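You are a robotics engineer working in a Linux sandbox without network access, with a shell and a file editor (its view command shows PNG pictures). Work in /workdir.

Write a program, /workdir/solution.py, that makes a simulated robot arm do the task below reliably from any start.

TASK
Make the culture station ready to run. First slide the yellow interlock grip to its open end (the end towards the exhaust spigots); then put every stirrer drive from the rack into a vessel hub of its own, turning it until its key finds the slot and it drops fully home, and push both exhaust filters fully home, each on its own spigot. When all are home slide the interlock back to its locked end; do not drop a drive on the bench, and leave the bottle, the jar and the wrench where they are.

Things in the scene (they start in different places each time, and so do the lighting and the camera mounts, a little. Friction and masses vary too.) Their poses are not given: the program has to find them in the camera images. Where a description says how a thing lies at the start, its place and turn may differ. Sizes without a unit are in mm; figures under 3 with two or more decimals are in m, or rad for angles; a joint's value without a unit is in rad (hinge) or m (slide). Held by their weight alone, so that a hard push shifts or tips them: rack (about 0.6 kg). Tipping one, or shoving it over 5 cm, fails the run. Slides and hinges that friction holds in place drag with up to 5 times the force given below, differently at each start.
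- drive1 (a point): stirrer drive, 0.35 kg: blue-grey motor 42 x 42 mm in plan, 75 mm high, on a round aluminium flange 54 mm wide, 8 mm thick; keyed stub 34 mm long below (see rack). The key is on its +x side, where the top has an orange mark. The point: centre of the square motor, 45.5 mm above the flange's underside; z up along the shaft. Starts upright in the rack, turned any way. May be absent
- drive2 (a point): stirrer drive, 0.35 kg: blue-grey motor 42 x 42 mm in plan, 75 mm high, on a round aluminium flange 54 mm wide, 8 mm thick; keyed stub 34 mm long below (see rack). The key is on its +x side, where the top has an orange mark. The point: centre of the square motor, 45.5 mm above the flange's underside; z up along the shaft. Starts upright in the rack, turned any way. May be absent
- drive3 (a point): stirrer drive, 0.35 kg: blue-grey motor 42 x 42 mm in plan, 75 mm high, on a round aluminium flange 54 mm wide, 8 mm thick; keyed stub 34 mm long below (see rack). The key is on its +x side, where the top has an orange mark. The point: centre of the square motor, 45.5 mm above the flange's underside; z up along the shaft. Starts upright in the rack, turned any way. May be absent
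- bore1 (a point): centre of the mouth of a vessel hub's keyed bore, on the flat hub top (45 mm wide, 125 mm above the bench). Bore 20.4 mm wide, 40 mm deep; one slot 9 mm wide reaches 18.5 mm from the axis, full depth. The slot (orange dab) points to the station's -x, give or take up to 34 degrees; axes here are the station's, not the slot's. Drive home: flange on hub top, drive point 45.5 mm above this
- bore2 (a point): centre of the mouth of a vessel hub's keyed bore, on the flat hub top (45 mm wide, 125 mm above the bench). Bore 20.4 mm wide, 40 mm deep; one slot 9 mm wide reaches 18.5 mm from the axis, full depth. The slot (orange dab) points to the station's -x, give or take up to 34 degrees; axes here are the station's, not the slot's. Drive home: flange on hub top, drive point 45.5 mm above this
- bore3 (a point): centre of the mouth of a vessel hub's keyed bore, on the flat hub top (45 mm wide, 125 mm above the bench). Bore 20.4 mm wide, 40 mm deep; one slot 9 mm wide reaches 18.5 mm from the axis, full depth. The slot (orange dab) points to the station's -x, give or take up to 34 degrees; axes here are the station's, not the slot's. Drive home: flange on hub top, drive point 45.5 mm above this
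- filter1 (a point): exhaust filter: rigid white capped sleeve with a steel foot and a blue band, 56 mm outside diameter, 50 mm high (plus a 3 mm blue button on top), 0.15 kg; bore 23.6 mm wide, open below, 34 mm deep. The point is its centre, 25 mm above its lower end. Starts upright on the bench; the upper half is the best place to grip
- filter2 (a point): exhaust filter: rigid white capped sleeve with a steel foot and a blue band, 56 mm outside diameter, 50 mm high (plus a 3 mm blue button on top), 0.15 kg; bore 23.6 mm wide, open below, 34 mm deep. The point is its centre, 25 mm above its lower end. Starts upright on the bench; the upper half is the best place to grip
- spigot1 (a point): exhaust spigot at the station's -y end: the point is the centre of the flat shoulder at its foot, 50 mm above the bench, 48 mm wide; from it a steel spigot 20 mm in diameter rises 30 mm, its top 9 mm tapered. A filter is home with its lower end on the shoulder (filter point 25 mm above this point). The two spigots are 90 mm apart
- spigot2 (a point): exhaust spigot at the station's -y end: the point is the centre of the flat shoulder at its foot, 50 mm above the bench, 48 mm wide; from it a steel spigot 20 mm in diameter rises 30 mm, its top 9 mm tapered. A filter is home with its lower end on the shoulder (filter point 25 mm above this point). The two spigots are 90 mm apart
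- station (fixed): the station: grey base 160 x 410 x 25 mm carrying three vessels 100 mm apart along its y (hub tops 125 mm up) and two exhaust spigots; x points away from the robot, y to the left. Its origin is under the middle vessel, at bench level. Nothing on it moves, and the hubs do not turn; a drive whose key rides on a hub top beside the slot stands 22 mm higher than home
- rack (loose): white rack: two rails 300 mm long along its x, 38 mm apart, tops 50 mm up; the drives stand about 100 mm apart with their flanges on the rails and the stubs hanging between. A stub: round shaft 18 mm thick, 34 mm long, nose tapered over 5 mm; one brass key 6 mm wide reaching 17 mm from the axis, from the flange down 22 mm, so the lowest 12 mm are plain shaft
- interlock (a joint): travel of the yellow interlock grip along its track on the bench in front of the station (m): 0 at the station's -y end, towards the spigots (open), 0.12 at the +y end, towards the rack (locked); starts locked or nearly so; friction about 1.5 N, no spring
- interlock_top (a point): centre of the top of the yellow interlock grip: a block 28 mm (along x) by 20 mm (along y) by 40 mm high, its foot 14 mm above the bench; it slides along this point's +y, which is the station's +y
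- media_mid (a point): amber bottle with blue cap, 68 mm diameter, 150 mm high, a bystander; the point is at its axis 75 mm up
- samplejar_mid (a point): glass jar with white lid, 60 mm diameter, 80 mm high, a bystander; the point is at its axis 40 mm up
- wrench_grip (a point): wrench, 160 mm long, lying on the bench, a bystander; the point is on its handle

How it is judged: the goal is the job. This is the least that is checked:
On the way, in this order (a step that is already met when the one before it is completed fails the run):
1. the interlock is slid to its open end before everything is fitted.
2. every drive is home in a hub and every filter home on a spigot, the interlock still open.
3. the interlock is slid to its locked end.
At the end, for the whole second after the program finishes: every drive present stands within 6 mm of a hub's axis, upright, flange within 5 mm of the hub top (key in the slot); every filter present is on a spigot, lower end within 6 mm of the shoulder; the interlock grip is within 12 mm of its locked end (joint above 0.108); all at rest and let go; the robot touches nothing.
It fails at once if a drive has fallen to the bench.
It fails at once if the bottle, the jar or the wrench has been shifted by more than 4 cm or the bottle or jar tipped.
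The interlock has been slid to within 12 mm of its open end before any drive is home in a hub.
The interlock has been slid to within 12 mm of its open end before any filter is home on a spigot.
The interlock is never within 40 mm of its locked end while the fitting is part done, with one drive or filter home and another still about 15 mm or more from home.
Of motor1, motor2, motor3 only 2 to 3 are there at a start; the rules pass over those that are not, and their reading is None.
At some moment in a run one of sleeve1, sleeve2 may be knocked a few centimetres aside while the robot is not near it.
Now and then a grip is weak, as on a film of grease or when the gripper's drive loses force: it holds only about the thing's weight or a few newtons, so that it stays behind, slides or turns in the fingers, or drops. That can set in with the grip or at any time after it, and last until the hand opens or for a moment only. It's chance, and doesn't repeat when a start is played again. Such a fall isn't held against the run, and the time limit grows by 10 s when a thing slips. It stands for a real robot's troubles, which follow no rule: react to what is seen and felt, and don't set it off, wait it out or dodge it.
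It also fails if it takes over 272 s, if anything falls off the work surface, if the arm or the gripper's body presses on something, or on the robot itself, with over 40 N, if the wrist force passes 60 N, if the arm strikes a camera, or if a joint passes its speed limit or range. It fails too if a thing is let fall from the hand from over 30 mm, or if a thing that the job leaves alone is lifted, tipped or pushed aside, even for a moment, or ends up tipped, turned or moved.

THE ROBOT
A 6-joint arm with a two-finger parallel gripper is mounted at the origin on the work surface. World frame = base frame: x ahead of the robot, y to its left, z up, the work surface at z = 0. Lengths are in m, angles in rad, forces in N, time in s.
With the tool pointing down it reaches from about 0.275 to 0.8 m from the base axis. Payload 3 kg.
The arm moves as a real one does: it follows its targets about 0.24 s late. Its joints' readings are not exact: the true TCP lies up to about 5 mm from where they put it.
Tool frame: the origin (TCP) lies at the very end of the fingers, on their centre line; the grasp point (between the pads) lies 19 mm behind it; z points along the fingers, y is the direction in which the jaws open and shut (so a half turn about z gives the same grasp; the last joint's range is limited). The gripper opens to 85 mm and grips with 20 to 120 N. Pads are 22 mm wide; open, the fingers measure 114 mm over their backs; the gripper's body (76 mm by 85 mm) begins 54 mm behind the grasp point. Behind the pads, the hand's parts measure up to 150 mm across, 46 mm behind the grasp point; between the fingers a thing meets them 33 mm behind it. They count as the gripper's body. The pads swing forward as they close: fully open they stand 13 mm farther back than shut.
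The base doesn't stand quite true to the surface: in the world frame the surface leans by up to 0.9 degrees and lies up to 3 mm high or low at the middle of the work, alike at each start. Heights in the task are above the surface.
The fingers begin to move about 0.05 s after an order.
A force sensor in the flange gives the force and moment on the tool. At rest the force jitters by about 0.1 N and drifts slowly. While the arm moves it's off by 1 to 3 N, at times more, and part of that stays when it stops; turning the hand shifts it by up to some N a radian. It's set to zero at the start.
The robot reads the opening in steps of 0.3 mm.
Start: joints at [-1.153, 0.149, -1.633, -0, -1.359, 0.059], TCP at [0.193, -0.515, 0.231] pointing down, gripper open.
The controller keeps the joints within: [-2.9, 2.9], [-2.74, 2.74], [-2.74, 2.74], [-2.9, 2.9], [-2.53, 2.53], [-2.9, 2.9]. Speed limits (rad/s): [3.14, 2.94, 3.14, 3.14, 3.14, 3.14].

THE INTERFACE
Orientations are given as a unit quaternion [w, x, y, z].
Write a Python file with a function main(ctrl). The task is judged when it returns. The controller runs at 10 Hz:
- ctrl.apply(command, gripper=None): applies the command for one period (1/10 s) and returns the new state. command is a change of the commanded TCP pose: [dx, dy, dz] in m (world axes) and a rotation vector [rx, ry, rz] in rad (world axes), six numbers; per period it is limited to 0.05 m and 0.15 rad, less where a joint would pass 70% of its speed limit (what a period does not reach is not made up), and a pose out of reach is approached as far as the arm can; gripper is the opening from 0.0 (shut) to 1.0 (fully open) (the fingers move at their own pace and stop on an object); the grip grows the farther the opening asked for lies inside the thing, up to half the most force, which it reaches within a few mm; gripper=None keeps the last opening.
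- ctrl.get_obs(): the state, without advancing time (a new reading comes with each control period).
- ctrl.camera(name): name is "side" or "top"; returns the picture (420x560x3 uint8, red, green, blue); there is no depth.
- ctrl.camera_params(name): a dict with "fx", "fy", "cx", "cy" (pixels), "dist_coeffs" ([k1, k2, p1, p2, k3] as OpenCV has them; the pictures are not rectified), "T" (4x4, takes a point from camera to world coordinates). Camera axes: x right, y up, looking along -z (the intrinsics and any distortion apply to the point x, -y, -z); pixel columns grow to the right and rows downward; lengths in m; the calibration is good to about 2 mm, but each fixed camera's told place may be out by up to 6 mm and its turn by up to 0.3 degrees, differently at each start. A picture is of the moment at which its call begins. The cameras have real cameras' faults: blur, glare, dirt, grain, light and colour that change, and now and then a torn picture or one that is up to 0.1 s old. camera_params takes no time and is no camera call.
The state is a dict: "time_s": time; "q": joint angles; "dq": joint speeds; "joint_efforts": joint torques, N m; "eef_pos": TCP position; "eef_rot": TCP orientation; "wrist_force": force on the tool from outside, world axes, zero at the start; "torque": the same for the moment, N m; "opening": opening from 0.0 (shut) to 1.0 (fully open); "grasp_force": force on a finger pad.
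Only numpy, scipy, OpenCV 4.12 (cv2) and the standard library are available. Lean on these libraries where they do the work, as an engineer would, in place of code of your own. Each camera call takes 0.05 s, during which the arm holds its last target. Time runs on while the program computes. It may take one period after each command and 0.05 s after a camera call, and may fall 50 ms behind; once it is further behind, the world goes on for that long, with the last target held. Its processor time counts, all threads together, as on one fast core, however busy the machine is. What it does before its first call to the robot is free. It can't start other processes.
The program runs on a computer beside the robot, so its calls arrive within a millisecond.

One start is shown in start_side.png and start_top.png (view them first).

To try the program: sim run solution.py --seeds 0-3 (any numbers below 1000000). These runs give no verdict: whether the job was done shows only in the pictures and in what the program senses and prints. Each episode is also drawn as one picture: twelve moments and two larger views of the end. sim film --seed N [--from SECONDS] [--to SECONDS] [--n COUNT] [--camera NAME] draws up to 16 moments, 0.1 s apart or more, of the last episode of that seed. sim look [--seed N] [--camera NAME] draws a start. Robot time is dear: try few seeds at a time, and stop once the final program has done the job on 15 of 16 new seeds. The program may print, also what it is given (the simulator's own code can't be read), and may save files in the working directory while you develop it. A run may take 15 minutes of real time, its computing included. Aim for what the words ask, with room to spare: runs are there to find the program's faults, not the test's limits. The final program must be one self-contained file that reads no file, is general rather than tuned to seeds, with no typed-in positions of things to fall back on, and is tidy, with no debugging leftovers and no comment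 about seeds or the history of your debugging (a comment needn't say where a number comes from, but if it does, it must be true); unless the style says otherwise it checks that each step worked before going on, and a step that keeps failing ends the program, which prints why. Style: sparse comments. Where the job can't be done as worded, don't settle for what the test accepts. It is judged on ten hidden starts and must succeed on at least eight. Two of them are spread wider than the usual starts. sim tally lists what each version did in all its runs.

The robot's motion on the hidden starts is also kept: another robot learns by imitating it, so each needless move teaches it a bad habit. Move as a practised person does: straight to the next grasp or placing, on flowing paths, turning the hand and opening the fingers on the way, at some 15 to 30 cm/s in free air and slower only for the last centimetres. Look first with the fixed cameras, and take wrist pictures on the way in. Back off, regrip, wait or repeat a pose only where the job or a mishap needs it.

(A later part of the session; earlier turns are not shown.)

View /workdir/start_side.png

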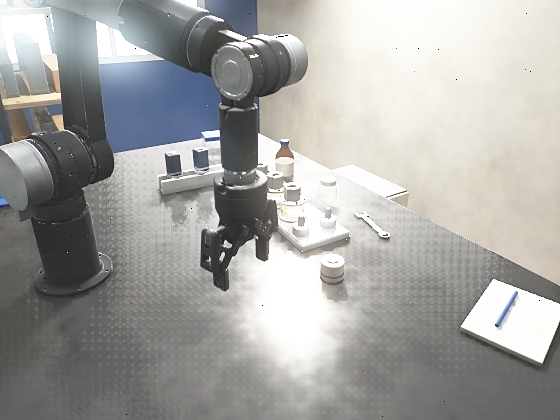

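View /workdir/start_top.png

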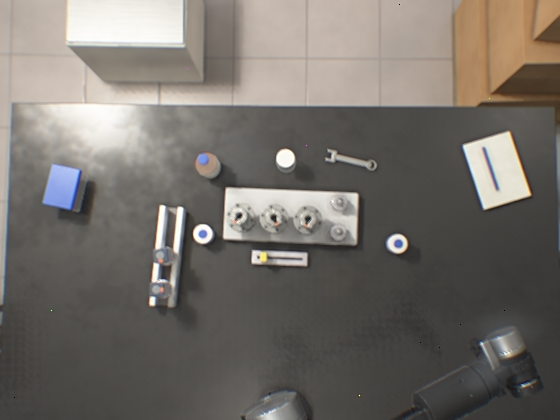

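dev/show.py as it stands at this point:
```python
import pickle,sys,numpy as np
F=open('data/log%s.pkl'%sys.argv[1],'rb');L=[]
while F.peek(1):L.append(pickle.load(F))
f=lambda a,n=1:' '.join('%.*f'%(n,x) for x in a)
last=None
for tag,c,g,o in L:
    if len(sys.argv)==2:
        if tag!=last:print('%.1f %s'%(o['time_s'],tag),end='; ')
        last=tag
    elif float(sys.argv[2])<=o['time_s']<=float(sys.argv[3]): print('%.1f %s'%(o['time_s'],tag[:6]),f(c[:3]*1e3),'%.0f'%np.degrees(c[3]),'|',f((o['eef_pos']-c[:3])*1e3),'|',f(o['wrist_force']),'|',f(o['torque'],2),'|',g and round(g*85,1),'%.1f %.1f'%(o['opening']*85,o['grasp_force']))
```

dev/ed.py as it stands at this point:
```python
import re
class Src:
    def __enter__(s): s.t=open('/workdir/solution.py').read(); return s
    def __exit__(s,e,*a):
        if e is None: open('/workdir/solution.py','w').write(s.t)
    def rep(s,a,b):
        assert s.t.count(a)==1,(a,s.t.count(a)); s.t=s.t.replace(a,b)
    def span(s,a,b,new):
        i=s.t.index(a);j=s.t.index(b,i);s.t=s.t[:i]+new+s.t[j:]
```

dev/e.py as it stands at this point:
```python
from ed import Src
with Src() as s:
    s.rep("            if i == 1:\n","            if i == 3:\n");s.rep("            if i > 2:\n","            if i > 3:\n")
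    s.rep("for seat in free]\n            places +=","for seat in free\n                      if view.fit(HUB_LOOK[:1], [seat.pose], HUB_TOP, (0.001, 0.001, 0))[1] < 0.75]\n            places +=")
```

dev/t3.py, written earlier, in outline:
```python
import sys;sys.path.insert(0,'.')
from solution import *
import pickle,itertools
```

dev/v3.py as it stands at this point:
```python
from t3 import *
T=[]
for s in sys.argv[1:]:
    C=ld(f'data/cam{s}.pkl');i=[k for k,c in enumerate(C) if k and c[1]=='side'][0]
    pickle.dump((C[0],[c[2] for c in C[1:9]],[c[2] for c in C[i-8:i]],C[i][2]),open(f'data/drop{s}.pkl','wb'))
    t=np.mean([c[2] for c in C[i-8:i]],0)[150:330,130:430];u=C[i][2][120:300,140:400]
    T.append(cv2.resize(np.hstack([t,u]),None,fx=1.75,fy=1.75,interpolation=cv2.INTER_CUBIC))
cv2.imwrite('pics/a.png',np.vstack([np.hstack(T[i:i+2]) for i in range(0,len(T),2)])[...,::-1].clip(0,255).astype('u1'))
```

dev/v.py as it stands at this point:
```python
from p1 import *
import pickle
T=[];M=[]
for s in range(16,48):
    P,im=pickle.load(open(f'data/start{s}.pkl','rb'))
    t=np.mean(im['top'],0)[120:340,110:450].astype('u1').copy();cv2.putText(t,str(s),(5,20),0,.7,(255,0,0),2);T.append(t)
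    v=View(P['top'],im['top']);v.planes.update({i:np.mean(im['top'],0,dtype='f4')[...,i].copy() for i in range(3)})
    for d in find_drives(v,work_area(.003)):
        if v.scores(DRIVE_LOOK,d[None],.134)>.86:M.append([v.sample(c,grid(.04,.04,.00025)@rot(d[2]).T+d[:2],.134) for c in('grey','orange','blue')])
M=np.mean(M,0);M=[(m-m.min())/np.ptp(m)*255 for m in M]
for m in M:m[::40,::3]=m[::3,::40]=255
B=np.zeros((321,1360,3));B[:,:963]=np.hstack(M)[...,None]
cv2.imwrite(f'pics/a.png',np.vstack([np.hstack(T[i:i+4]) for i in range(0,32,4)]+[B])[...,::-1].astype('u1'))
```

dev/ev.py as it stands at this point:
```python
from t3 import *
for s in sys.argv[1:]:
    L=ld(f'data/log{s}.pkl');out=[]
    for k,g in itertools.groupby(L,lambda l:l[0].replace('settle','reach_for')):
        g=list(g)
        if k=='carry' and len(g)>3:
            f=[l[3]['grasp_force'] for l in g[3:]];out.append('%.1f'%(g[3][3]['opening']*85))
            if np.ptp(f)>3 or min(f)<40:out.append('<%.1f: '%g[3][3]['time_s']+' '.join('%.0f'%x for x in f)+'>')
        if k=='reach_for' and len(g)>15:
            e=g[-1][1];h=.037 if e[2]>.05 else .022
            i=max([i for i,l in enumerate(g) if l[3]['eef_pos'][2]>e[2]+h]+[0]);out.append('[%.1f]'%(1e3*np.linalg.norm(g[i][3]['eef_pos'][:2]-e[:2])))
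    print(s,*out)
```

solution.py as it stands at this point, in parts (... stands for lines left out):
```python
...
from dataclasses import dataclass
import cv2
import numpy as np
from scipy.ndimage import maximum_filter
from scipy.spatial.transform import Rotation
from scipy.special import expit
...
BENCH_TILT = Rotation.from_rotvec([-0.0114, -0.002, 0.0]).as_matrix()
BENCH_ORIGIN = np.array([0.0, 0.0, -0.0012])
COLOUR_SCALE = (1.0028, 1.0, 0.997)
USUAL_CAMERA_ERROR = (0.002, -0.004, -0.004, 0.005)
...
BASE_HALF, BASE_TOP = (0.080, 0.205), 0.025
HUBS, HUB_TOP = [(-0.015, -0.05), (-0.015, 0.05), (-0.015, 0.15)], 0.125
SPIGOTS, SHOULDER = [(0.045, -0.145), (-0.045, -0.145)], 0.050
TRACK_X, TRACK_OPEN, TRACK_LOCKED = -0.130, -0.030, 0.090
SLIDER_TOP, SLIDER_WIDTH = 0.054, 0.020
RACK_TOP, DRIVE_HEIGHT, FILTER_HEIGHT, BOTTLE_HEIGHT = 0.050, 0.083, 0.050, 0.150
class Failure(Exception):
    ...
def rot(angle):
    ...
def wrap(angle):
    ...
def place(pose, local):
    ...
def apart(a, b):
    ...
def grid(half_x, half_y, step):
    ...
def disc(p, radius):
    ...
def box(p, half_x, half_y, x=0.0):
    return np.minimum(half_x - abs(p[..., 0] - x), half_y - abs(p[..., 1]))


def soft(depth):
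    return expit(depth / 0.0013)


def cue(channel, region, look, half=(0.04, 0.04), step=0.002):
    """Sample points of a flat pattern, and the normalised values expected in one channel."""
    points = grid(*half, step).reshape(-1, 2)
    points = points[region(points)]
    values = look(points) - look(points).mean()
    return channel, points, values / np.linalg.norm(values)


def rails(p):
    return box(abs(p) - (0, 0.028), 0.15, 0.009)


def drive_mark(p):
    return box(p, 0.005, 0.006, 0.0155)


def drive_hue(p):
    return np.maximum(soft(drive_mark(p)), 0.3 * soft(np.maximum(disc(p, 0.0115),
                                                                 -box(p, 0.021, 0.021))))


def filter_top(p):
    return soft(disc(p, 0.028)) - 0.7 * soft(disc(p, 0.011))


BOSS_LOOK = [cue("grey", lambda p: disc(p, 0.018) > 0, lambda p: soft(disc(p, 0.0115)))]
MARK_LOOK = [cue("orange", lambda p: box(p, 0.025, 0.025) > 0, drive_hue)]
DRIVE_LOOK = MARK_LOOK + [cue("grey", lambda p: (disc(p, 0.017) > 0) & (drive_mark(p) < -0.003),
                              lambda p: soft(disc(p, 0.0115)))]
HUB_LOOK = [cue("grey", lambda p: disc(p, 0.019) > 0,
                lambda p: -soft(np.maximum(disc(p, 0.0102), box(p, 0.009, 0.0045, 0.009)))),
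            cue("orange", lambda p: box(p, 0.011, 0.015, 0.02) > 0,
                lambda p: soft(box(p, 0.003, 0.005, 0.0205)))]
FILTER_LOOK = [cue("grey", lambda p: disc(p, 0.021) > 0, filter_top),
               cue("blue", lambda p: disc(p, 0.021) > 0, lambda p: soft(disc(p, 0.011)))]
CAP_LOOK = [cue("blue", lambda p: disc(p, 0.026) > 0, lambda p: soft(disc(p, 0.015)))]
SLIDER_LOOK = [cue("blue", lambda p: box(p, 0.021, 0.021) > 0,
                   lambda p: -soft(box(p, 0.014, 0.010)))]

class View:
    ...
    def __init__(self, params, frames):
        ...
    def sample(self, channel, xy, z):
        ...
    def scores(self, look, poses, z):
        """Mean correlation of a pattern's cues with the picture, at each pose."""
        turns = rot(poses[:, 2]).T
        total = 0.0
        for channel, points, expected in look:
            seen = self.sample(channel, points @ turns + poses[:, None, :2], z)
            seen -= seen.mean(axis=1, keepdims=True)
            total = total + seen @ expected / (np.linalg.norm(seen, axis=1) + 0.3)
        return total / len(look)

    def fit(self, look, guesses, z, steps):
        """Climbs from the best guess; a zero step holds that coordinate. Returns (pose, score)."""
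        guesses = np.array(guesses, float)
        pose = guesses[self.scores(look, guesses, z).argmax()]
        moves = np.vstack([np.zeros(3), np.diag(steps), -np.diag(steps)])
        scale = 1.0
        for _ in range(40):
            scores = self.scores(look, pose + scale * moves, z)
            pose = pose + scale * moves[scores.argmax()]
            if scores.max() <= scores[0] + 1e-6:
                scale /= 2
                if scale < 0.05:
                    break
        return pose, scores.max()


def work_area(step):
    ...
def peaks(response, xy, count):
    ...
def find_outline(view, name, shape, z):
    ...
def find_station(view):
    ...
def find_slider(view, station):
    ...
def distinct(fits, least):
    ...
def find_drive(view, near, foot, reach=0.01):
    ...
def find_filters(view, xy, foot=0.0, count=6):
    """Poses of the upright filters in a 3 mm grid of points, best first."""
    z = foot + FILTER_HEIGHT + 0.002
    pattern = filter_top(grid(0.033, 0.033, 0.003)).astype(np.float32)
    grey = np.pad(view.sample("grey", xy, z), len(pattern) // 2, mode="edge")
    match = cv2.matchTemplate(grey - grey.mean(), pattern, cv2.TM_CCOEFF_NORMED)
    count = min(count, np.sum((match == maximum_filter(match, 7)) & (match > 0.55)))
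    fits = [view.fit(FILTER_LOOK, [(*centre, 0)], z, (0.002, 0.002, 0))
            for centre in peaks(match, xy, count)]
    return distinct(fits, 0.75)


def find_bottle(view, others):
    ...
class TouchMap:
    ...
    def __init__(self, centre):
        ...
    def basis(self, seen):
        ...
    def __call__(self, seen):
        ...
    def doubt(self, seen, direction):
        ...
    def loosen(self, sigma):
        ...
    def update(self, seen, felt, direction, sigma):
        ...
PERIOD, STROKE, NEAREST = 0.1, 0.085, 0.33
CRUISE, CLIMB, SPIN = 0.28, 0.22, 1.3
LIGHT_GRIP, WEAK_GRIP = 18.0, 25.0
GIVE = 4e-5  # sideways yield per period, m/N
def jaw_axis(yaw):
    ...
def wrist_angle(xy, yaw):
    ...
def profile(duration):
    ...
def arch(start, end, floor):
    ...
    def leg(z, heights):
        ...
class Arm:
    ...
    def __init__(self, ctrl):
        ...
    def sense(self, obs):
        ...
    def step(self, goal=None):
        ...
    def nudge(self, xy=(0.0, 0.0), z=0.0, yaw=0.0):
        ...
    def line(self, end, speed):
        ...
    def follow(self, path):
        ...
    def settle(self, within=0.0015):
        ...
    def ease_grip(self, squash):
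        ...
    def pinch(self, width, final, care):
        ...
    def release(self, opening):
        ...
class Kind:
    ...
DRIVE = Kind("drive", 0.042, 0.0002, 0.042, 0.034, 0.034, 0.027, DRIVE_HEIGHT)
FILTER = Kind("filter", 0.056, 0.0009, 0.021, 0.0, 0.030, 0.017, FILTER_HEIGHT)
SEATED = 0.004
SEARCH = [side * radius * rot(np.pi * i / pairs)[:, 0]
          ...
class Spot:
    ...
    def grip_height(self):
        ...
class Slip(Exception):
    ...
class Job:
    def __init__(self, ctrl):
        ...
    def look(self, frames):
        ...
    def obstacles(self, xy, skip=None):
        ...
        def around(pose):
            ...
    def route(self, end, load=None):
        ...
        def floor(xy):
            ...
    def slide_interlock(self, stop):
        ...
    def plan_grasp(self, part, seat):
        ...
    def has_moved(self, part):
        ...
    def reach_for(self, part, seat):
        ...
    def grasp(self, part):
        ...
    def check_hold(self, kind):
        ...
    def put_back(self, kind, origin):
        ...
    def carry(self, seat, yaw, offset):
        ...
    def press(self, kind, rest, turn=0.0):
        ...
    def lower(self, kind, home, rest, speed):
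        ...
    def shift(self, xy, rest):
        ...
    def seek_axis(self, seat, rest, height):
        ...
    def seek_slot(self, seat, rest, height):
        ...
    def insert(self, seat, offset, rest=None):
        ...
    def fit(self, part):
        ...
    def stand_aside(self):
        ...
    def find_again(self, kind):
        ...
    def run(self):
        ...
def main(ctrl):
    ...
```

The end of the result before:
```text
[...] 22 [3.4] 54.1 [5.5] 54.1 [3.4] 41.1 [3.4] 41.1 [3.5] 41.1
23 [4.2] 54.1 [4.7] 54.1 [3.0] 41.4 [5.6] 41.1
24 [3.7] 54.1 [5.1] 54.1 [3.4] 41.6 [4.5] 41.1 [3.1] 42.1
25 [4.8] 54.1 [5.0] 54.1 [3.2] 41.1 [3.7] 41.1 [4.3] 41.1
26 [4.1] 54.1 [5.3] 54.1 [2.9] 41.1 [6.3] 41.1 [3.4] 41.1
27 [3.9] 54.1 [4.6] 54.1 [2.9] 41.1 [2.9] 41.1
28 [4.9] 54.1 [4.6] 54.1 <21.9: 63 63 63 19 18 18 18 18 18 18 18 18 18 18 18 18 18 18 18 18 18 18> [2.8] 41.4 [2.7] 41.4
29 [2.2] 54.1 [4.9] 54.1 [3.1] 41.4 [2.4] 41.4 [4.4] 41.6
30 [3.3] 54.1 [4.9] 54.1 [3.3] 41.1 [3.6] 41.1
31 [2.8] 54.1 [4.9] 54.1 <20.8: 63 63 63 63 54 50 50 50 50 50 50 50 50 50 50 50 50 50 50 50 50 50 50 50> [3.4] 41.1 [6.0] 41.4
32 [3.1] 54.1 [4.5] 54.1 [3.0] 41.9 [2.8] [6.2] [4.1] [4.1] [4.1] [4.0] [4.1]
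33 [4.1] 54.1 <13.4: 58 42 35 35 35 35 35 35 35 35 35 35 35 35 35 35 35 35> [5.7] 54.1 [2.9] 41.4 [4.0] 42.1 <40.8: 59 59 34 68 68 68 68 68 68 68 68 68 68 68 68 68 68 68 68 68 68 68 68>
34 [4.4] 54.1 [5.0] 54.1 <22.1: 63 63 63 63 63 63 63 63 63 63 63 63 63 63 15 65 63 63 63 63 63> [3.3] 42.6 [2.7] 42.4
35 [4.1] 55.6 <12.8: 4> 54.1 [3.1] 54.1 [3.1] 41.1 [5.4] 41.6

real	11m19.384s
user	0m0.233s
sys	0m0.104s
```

```bash
cd /workdir; python3 dev/show.py 34 25.6 28.6; echo; python3 dev/show.py 32 38.6 40.6; echo;  python3 dev/show.py 30 21.0 21.7; echo; python3 dev/show.py 28 23.9 28 | awk 'NR%3==0'; python3 dev/show.py 21 19.6 20.9
```

View /workdir/pics/film_91_32.png

```bash
cd /workdir; cat > dev/ends.py <<'E'
import cv2,sys,glob,os,numpy as np
T=[]
for s in sys.argv[1:]:
    im=cv2.imread(max(glob.glob(f'pics/film_*_{s}.png'),key=os.path.getmtime))
    t=np.hstack([im[810:1010,140:420],im[790:990,740:1020]]).copy();cv2.putText(t,s,(5,20),0,.7,(0,0,255),2);T.append(t)
while len(T)%3:T.append(T[0]*0)
cv2.imwrite('pics/a.png',np.vstack([np.hstack(T[i:i+3]) for i in range(0,len(T),3)]))
E
python3 dev/ends.py $(seq 20 35) 16 5
```

View /workdir/pics/a.png

```text
25.6 lower 550.8 -88.2 100.0 -43 | 0.1 -0.2 7.3 | 0.2 -0.2 -0.9 | 0.02 -0.01 -0.02 | 55.0 55.1 18.1
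25.7 lower 550.8 -88.2 97.0 -43 | 0.1 -0.2 7.3 | -0.0 -0.1 -1.1 | 0.01 -0.01 0.01 | 55.0 55.1 18.0
25.8 lower 550.8 -88.2 94.0 -43 | 0.1 -0.1 7.3 | -0.1 -0.1 -1.7 | 0.00 0.00 -0.01 | 55.0 55.1 18.0
25.9 lower 550.8 -88.2 91.0 -43 | 0.1 -0.2 7.3 | 0.4 0.2 -1.1 | 0.03 -0.01 -0.01 | 55.0 55.1 18.0
26.0 lower 550.8 -88.2 88.0 -43 | 0.1 -0.1 7.3 | 0.2 0.6 -1.4 | 0.01 0.00 0.00 | 55.0 55.1 18.0
26.1 lower 550.8 -88.2 85.0 -43 | 0.1 -0.1 7.3 | 0.4 0.2 -1.5 | 0.02 -0.00 0.01 | 55.0 55.1 18.0
26.2 lower 550.8 -88.2 82.0 -43 | 0.1 -0.1 7.2 | 0.8 0.5 -0.8 | 0.02 -0.02 0.01 | 55.0 55.1 18.0
26.3 lower 550.8 -88.2 79.0 -43 | 0.1 -0.1 7.3 | 0.6 0.4 -0.7 | 0.02 -0.01 0.01 | 55.0 55.1 18.0
26.4 lower 550.8 -88.2 76.0 -43 | 0.1 -0.1 7.3 | -0.0 0.5 -1.5 | 0.01 0.01 0.01 | 55.0 55.1 18.0
26.5 lower 550.8 -88.2 73.0 -43 | 0.1 -0.1 7.3 | 0.3 0.2 -1.4 | 0.02 -0.02 -0.01 | 55.0 55.1 18.0
26.6 lower 550.8 -88.2 71.8 -43 | 0.1 -0.1 5.4 | -0.1 0.0 -1.5 | 0.01 0.01 0.01 | 55.0 55.1 18.0
26.7 lower 550.8 -88.2 70.9 -43 | 0.3 -0.1 5.3 | -6.9 1.6 34.2 | 0.12 1.38 -0.02 | 55.0 55.1 20.2
26.8 lower 550.5 -88.2 74.7 -43 | 0.6 -0.2 1.5 | -8.4 1.7 35.0 | 0.13 1.66 -0.02 | 55.0 55.1 20.2
26.9 press 550.2 -88.2 74.9 -43 | 1.0 -0.2 1.3 | -9.7 1.4 35.6 | 0.13 1.88 -0.04 | 55.0 55.1 20.3
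27.0 press 549.7 -88.1 75.1 -43 | 1.4 -0.2 1.1 | -9.8 1.8 35.4 | 0.13 1.88 -0.02 | 55.0 55.1 20.3
27.1 press 549.3 -88.1 75.3 -43 | 1.8 -0.3 0.9 | -10.0 1.8 35.2 | 0.13 1.87 -0.04 | 55.0 55.1 20.3
27.2 press 548.9 -88.0 75.5 -43 | 2.3 -0.3 0.8 | -9.6 1.7 35.5 | 0.13 1.89 -0.04 | 55.0 55.1 20.3
27.3 press 548.5 -88.0 75.7 -43 | 2.6 -0.3 0.5 | -9.8 1.6 35.5 | 0.14 1.87 -0.04 | 55.0 55.1 20.3
27.4 press 548.1 -88.0 75.9 -43 | 3.0 -0.3 0.3 | -6.1 1.6 41.4 | 0.12 1.23 -0.02 | 55.0 55.1 20.6
27.5 releas 548.1 -88.0 75.9 -43 | 1.9 -0.2 -1.0 | 1.5 0.2 2.4 | -0.02 -0.07 0.01 | 70.0 60.9 0.0
27.6 releas 548.1 -88.0 75.9 -43 | -0.9 0.1 -3.3 | 0.3 0.6 -0.8 | 0.01 0.03 0.00 | 70.0 70.1 0.0
27.7 reach_ 548.1 -88.0 77.5 -43 | -1.2 0.1 -5.1 | -0.1 0.4 -0.9 | 0.02 0.01 0.01 | 70.0 70.1 0.0
27.8 reach_ 548.1 -88.0 83.9 -43 | -0.7 0.0 -10.1 | -0.1 0.9 -0.7 | 0.02 -0.00 0.02 | 70.0 70.1 0.0
27.9 reach_ 548.1 -88.0 96.7 -43 | 0.3 -0.1 -19.8 | 1.2 0.1 -0.9 | -0.01 -0.02 -0.00 | 70.0 70.1 0.0
28.0 reach_ 547.8 -85.8 114.3 -43 | -2.3 -2.1 -32.0 | 0.8 0.2 -1.3 | 0.00 0.03 -0.00 | 70.0 70.1 0.0
28.1 reach_ 546.7 -76.9 133.6 -43 | -2.1 -11.0 -39.8 | 0.3 -0.6 -0.2 | -0.00 -0.00 -0.02 | 70.0 70.1 0.0
28.2 reach_ 544.5 -59.2 151.2 -44 | 1.4 -28.1 -40.3 | 0.0 -1.0 -0.8 | -0.05 -0.00 -0.01 | 70.0 70.1 0.0
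28.3 reach_ 541.4 -34.9 164.0 -44 | 4.4 -44.6 -35.2 | 0.7 -0.9 -0.6 | -0.04 0.00 0.01 | 70.0 70.1 0.0
28.4 reach_ 538.1 -8.3 170.4 -45 | 6.3 -56.1 -25.6 | 0.7 -0.5 -0.5 | -0.04 0.01 0.01 | 70.0 70.1 0.0
28.5 reach_ 534.7 18.3 172.0 -45 | 7.7 -62.0 -14.3 | 0.2 -0.3 -0.7 | -0.02 0.02 0.00 | 70.0 70.1 0.0

38.6 reach_ 541.0 392.5 150.1 45 | 6.3 -8.3 50.6 | 2.0 2.7 1.0 | 0.06 -0.01 0.03 | 60.4 60.4 0.0
38.7 reach_ 541.0 392.5 130.8 45 | 3.9 -3.3 49.3 | 1.5 2.6 1.0 | 0.02 0.02 0.01 | 60.4 60.4 0.0
38.8 reach_ 541.0 392.5 113.0 45 | 3.0 -0.9 47.7 | 1.8 1.3 0.9 | 0.01 -0.01 0.03 | 60.4 60.4 0.0
38.9 reach_ 541.0 392.5 100.1 45 | 2.8 0.3 42.1 | 1.9 1.8 -0.9 | -0.00 -0.00 0.03 | 60.4 60.4 0.0
39.0 reach_ 541.0 392.5 93.6 45 | 3.3 0.8 32.1 | 11.0 -1.7 54.1 | -2.02 -3.19 0.09 | 60.4 60.4 29.3
39.1 reach_ 541.0 392.5 92.0 45 | 8.4 3.5 28.1 | 4.5 1.6 12.7 | -0.52 -0.79 -0.01 | 60.4 60.4 6.6
39.2 settle 541.0 392.5 92.0 45 | 3.2 0.4 13.2 | 1.7 1.3 -1.0 | -0.02 0.03 0.00 | 60.4 60.4 0.0
39.3 settle 541.0 392.5 92.0 45 | 1.2 -0.3 5.2 | 2.3 1.5 -0.5 | -0.00 0.01 0.03 | 60.4 60.4 0.0
39.4 pinch 541.0 392.5 92.0 45 | 1.1 0.2 3.2 | 2.0 1.5 -0.0 | 0.02 -0.00 0.01 | 56.4 56.6 0.0
39.5 pinch 541.0 392.5 92.0 45 | 1.0 0.3 2.5 | 1.0 3.8 4.3 | 0.59 0.38 -0.16 | 52.4 53.0 22.3
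39.6 releas 541.0 392.5 92.0 45 | 0.8 0.3 2.1 | 2.8 1.3 0.6 | -0.02 -0.03 0.01 | 60.0 58.6 0.0
39.7 releas 541.0 392.5 92.0 45 | 0.2 -0.1 1.4 | 1.8 2.3 0.3 | 0.04 0.01 0.02 | 60.0 59.9 0.1
39.8 follow 541.0 392.5 92.0 44 | 0.0 -0.2 0.5 | 3.3 1.3 0.1 | -0.05 -0.12 0.02 | 60.0 59.9 0.4
39.9 follow 541.0 392.5 92.0 42 | -0.0 -0.3 0.3 | 2.9 1.2 0.4 | -0.00 -0.12 0.04 | 60.0 59.9 0.3
40.0 follow 541.0 392.5 92.0 38 | -0.0 -0.3 0.4 | 3.2 1.8 0.2 | 0.01 -0.17 0.06 | 60.0 59.9 0.3
40.1 follow 541.0 392.5 92.0 32 | 0.0 -0.3 0.3 | 3.7 1.9 1.1 | -0.03 -0.24 0.08 | 60.0 59.9 0.5
40.2 follow 541.0 392.5 92.0 26 | -0.0 -0.3 0.3 | 2.8 1.5 0.7 | -0.01 -0.20 0.08 | 60.0 59.9 0.4
40.3 follow 541.0 392.5 92.0 20 | 0.0 -0.3 0.4 | 3.6 1.3 0.5 | -0.08 -0.19 0.06 | 60.0 59.9 0.6
40.4 follow 541.0 392.5 92.0 16 | -0.0 -0.3 0.3 | 2.6 0.2 0.6 | -0.06 -0.19 0.06 | 60.0 59.9 0.5
40.5 follow 541.0 392.5 92.0 14 | -0.0 -0.2 0.4 | 2.7 1.7 0.4 | -0.07 -0.19 0.06 | 60.0 59.9 0.5

21.1 pinch 451.7 167.9 21.0 -44 | -0.7 -1.1 0.6 | 0.1 0.7 0.5 | 0.07 -0.05 0.02 | 57.0 57.1 0.2
21.1 pinch 451.7 167.9 21.0 -44 | -0.8 -1.1 0.4 | -0.0 0.6 0.9 | 0.08 -0.09 0.02 | 56.0 56.1 0.2
21.2 pinch 451.7 167.9 21.0 -44 | -1.0 -1.3 -0.1 | -3.1 0.1 19.7 | -0.08 0.38 0.00 | 55.0 55.3 11.8
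21.4 pinch 451.7 167.9 21.0 -44 | -1.0 -1.3 0.0 | -6.9 -2.6 34.0 | -0.52 1.03 -0.06 | 54.0 54.8 33.7
21.4 carry 451.7 167.9 22.8 -44 | -0.9 -1.3 -1.8 | -5.9 -3.5 30.5 | -0.64 0.85 -0.08 | 54.0 54.8 34.0
21.6 carry 451.7 167.9 30.2 -44 | -0.9 -1.2 -9.1 | -5.8 -3.8 30.2 | -0.68 0.82 -0.08 | 54.0 54.8 34.0
21.6 carry 452.3 165.7 44.8 -44 | -1.7 0.9 -23.6 | 2.4 -0.2 7.9 | 0.18 -0.54 0.01 | 54.0 54.8 34.1

24.2 lower 577.3 -169.3 139.0 40 | 0.5 -0.3 4.7 | -0.5 1.2 -0.8 | -0.02 -0.01 0.02 | 52.0 55.1 18.2
24.5 lower 577.3 -169.3 130.0 40 | 0.2 -0.3 7.2 | -0.4 1.3 -0.2 | -0.02 -0.05 0.03 | 52.0 55.1 18.2
24.8 lower 577.3 -169.3 121.0 40 | 0.1 -0.2 7.3 | -0.7 1.4 -0.7 | -0.05 -0.03 0.02 | 52.0 55.1 18.2
25.1 lower 577.3 -169.3 112.0 40 | 0.1 -0.3 7.3 | -1.4 1.7 -1.0 | -0.03 -0.04 0.04 | 52.0 55.1 18.2
25.4 lower 577.3 -169.3 103.0 40 | 0.1 -0.2 7.3 | -0.4 0.9 -1.1 | -0.01 -0.02 0.02 | 52.0 55.1 18.2
25.7 lower 577.3 -169.3 94.0 40 | 0.1 -0.2 7.3 | -0.8 1.7 -0.9 | -0.03 -0.03 0.04 | 52.0 55.1 18.2
26.0 lower 577.3 -169.3 85.0 40 | 0.2 -0.2 7.4 | -0.5 1.4 -0.9 | -0.03 -0.03 0.04 | 52.0 55.1 18.2
26.3 lower 577.3 -169.3 76.0 40 | 0.1 -0.1 7.3 | -0.6 0.9 -1.1 | -0.02 -0.03 0.02 | 52.0 55.1 18.2
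26.6 lower 577.3 -169.3 70.9 40 | 0.0 -0.1 3.9 | -0.7 1.8 -0.6 | -0.04 -0.03 0.04 | 52.0 55.1 18.2
26.9 lower 577.3 -169.3 68.2 40 | 0.2 -0.1 2.9 | -1.0 2.4 1.8 | 0.06 0.06 0.04 | 52.0 55.1 17.7
27.2 lower 577.3 -169.3 65.5 40 | 0.4 -0.1 2.9 | -0.4 1.1 2.1 | -0.04 -0.04 0.03 | 52.0 55.1 18.6
27.5 lower 577.3 -169.3 62.8 40 | 0.3 -0.1 2.7 | -0.1 1.0 2.2 | -0.13 -0.13 0.04 | 52.0 55.1 18.2
27.8 lower 577.3 -169.3 60.1 40 | 0.4 -0.1 3.5 | -1.8 2.7 20.1 | 0.19 0.28 0.03 | 52.0 54.3 60.9
19.7 reach_ 401.9 241.0 43.1 40 | 6.8 -1.6 55.3 | -0.5 -1.2 0.4 | 0.03 0.01 0.01 | 75.5 75.6 0.0
19.8 reach_ 401.9 241.0 29.5 40 | 5.8 0.9 49.3 | -0.4 0.4 0.8 | 0.02 0.02 -0.02 | 75.5 75.6 0.0
19.9 reach_ 401.9 241.0 22.7 40 | 5.3 2.0 38.2 | -0.2 -0.5 -0.6 | 0.01 -0.01 0.01 | 75.5 75.6 0.0
20.0 reach_ 401.9 241.0 21.0 40 | 4.8 2.3 25.7 | -0.1 -0.1 0.9 | 0.01 -0.00 -0.01 | 75.5 75.6 0.0
20.1 settle 401.9 241.0 21.0 40 | 3.4 1.7 14.4 | -0.7 0.6 0.1 | 0.01 -0.01 -0.01 | 75.5 75.6 0.0
20.2 settle 401.9 241.0 21.0 40 | 1.6 0.8 7.3 | -1.7 0.1 0.5 | -0.01 0.03 -0.02 | 75.5 75.6 0.0
20.3 settle 401.9 241.0 21.0 40 | 0.9 0.4 3.9 | -1.8 -0.2 0.4 | -0.00 -0.00 -0.00 | 75.5 75.6 0.0
20.4 pinch 401.9 241.0 21.0 40 | 0.5 0.4 2.4 | -1.6 -0.4 0.1 | 0.02 -0.03 0.01 | 71.5 71.8 0.0
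20.5 pinch 401.9 241.0 21.0 40 | 0.3 0.3 1.6 | -1.5 -0.1 -0.0 | 0.00 -0.03 -0.00 | 67.5 67.8 0.0
20.6 pinch 401.9 241.0 21.0 40 | 0.1 0.2 1.1 | -1.2 -0.1 -0.1 | 0.00 -0.02 -0.00 | 63.5 63.7 0.0
20.7 pinch 401.9 241.0 21.0 40 | -0.0 0.1 0.9 | -0.9 -0.0 -0.1 | 0.01 -0.02 0.00 | 62.5 62.4 0.0
20.8 pinch 401.9 241.0 21.0 40 | -0.0 0.1 0.7 | -1.3 -0.2 0.0 | 0.00 -0.02 -0.01 | 61.5 61.4 0.0
20.9 pinch 401.9 241.0 21.0 40 | 0.1 -0.2 0.6 | -1.5 -0.2 0.4 | 0.00 -0.02 -0.01 | 60.5 60.7 0.0
```

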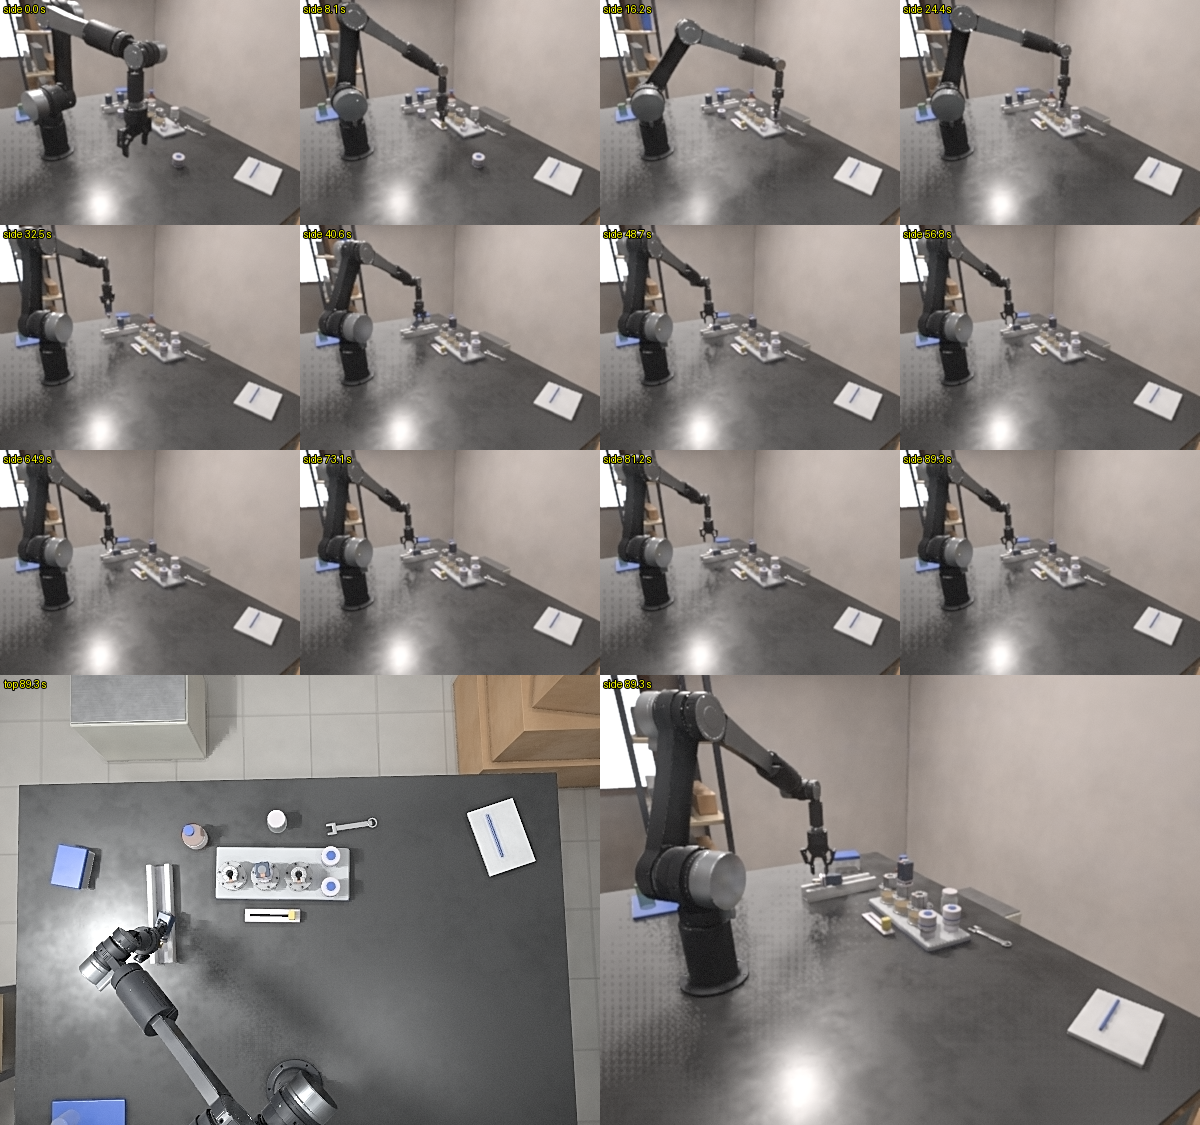

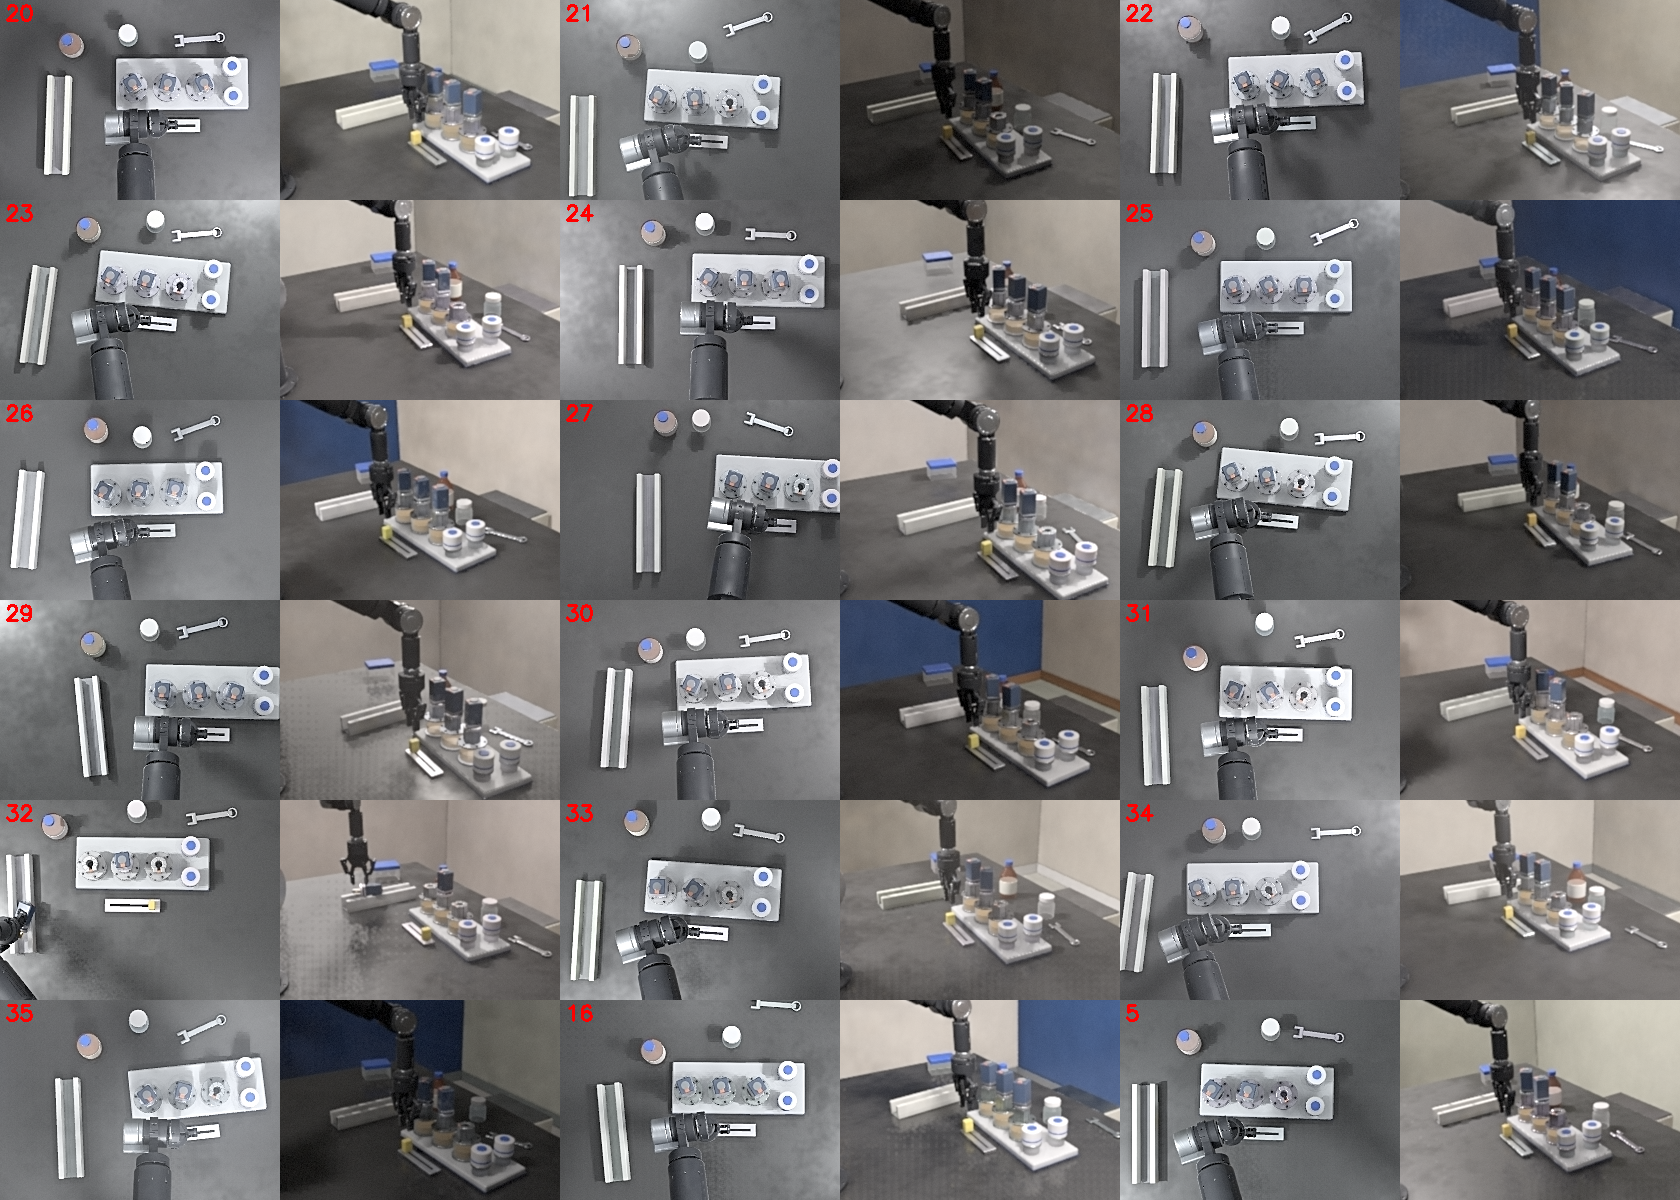

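```bash
cd /workdir; cat > dev/e.py <<'E'
from ed import Src
with Src() as s:
    s.span("def cue(","def rails",'''def cue(channel, region, look, half=(0.04, 0.04), step=0.002):
    """A scorer of poses: the correlation of one channel with a flat pattern."""
    points = grid(*half, step).reshape(-1, 2)
    points = points[region(points)]
    expected = look(points) - look(points).mean()
    expected /= np.linalg.norm(expected)

    def score(sample):
        seen = sample(channel, points)
        seen -= seen.mean(axis=1, keepdims=True)
        return seen @ expected / (np.linalg.norm(seen, axis=1) + 0.3)
    return score


def edge_cue(shape, hidden):
    """A scorer of poses: how well edges run along an outline, whatever their contrast."""
    step = 0.0015
    xy = grid(0.03, 0.03, step)
    on = (abs(shape(xy)) < step / 2) & ~hidden(xy)
    points, normals = xy[on], np.stack(np.gradient(shape(xy)), -1)[on]

    def score(sample):
        across, along = ((sample("grey", points + d) - sample("grey", points - d)) ** 2
                         for d in (normals, normals @ rot(np.pi / 2)))
        faint = 0.3 * np.median(across + along, axis=1, keepdims=True) + 1
        return np.mean(across / (across + 8 * along + faint), axis=1)
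    return score


''')
    s.span("DRIVE_LOOK = MARK","HUB_LOOK",'''DRIVE_LOOK = MARK_LOOK + [
    cue("grey", lambda p: (disc(p, 0.017) > 0) & (drive_mark(p) < -0.003),
        lambda p: soft(disc(p, 0.0115))),
    edge_cue(lambda p: box(p, 0.021, 0.021), lambda p: drive_mark(p) > -0.004),
    edge_cue(lambda p: disc(p, 0.0115), lambda p: drive_mark(p) > -0.004)]
''')
    s.span('        """Mean correlation of a pattern',"    def fit(self, look",'''        """The mean of a pattern's cues at each pose."""
        turns = rot(poses[:, 2]).T

        def sample(channel, points):
            return self.sample(channel, points @ turns + poses[:, None, :2], z)
        return np.mean([score(sample) for score in look], axis=0)

''')
    s.span("    pattern = filter_top(","    fits = [view.fit(FILTER_LOOK",'''    patch = grid(0.024, 0.024, 0.003)
    match = 0.0
    for channel, pattern in (("grey", filter_top(patch)), ("blue", soft(disc(patch, 0.011)))):
        seen = np.pad(view.sample(channel, xy, z), len(pattern) // 2, mode="edge")
        match += cv2.matchTemplate(seen - seen.mean(), pattern.astype(np.float32), cv2.TM_CCOEFF_NORMED)
''')
E
cp solution.py dev/old.py; python3 dev/e.py
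cat > dev/t4.py <<'E'
from t3 import *
import old,time
R=[]
for s in range(48):
    p,im=pickle.load(open(f'data/start{s}.pkl','rb'));im=im['top'][:8];v=View(p['top'],im);vo=old.View(p['top'],im)
    v.planes.update({i:np.mean(im,0,dtype='f4')[...,i].copy() for i in range(3)})
    r=find_outline(v,'rack',rails,.05)
    if len(find_filters(v,work_area(.003)))!=2:print('filters',s)
    for x in(-.1,0,.1):
        t0=time.time();d=find_drive(v,place(r,(x,0)),.05);t0=time.time()-t0;o=old.find_drive(vo,place(r,(x,0)),.05)
        if (d is None)!=(o is None):print('differ',s,x)
        if d is None or o is None:continue
        t=np.dstack([v.sample(c,grid(.04,.04,.0005)@rot(d[2]).T+d[:2],.134) for c in range(3)])
        t=(((t-t.min())/np.ptp(t))*255).astype('u1');t[38:123:3,[38,122]]=(0,255,0);t[[38,122],38:123:3]=(0,255,0)
        a=np.degrees(wrap(d[2]-o[2]));cv2.putText(t,'%d %.0f %.1f'%(s,a,apart(d,o)*1e3),(2,12),0,.45,(255,0,0),1);R.append((-abs(a),t))
R.sort(key=lambda x:x[0]);T=[r[1] for r in R];print(t0,np.median([r[0] for r in R]))
cv2.imwrite('pics/a.png',np.vstack([np.hstack(T[i:i+9]) for i in range(0,27,9)])[...,::-1])
for s in range(20,36):
    C=ld(f'data/cam{s}.pkl');P=C[0]['top'];F=sorted(find_filters(View(P,[c[2] for c in C[1:9]]),work_area(.003)),key=lambda p:p[1]);out=[]
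    for c in C[9:]:
        if c[0]>26:break
        f=F[int(c[0]>14)];g=find_filters(View(P,[c[2]]),grid(.1,.1,.003)+f[:2],0,2);out.append('%.1f:%s'%(c[0],'%.1f'%(1e3*min(apart(x,f) for x in g)) if g else '-'))
    print(s,*out)
from scipy.optimize import least_squares
L=[l for s in(11,21,24) for l in ld(f'data/log{s}.pkl')];q=np.array([l[3]['q'] for l in L]);p=np.array([l[3]['eef_pos'] for l in L]);r=np.hypot(*p.T[:2])
A=lambda f:np.c_[f(q[:,1]),f(q[:,1]-q[:,2])]
X=np.c_[A(np.sin),A(np.cos),np.ones(len(q))]
for y in(r,p[:,2]):c=np.linalg.lstsq(X,y,rcond=None)[0];print(c.round(4),(X@c-y).std())
print(q.min(0),q.max(0),r.max(),q[r.argmax()])
E
python3 dev/t4.py
```

View /workdir/pics/a.png

```text
filters 5
filters 6
filters 10
filters 11
filters 13
filters 18
filters 20
filters 26
filters 35
filters 37
filters 39
filters 41
0.03443646430969238 -1.7188733853924711
20 7.2:0.6 8.2:0.3 8.6:0.1 18.2:0.5 18.8:0.4 18.9:113.3
21 8.5:0.0 9.1:0.0 9.3:- 18.3:0.1 18.9:- 19.0:-
22 7.2:0.1 8.0:0.2 8.5:0.0 18.3:0.3 18.9:- 19.0:-
23 7.5:0.0 8.8:0.1 9.2:- 18.3:0.1 18.9:- 19.0:-
24 7.2:0.3 8.6:0.1 8.8:- 17.7:0.0 18.2:- 18.4:-
25 6.8:0.0 8.1:0.2 8.3:0.3 17.7:0.0 18.3:- 18.5:-
26 7.5:0.1 8.6:0.2 9.0:0.2 17.7:35.3 18.3:- 18.4:-
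27 7.3:0.6 16.5:0.0 17.1:0.2 17.2:-
28 7.5:0.0 8.7:0.2 9.0:0.1 18.4:0.0 19.1:- 19.2:-
29 6.9:0.3 8.0:0.8 8.3:- 18.1:0.0 18.6:1.0 18.8:55.5
30 7.2:0.2 8.1:0.0 8.6:0.4 18.2:0.0 18.8:- 18.9:-
31 7.3:0.1 8.3:0.3 8.7:0.3 17.2:0.2 17.8:- 17.9:-
32 8.7:0.0 9.3:0.4 9.4:1.4 19.2:0.2 19.7:- 19.9:-
33 8.1:0.6 8.8:0.3 8.9:0.1 19.8:0.0 20.3:- 20.5:-
34 8.4:0.2 9.1:0.2 9.3:0.1 18.6:0.3 19.1:- 19.3:-
35 6.8:0.1 7.7:0.1 8.1:0.0
[ 0.3702  0.5046 -0.0186  0.0006  0.0221] 0.002462683078044153
[ 0.0024 -0.006   0.3981  0.5085 -0.0489] 0.0023425459765867877
[-1.15312934 -0.30096457 -2.15355479 -0.01830349 -1.52284677 -2.09520354] [ 9.06396623e-01  7.14359285e-01 -1.10687305e+00  1.05235877e-04
 -8.85017994e-01  2.16202922e+00] 0.724831740924477 [-0.33994886  0.67279817 -1.17930829 -0.00959834 -1.27758446  0.46452198]
```

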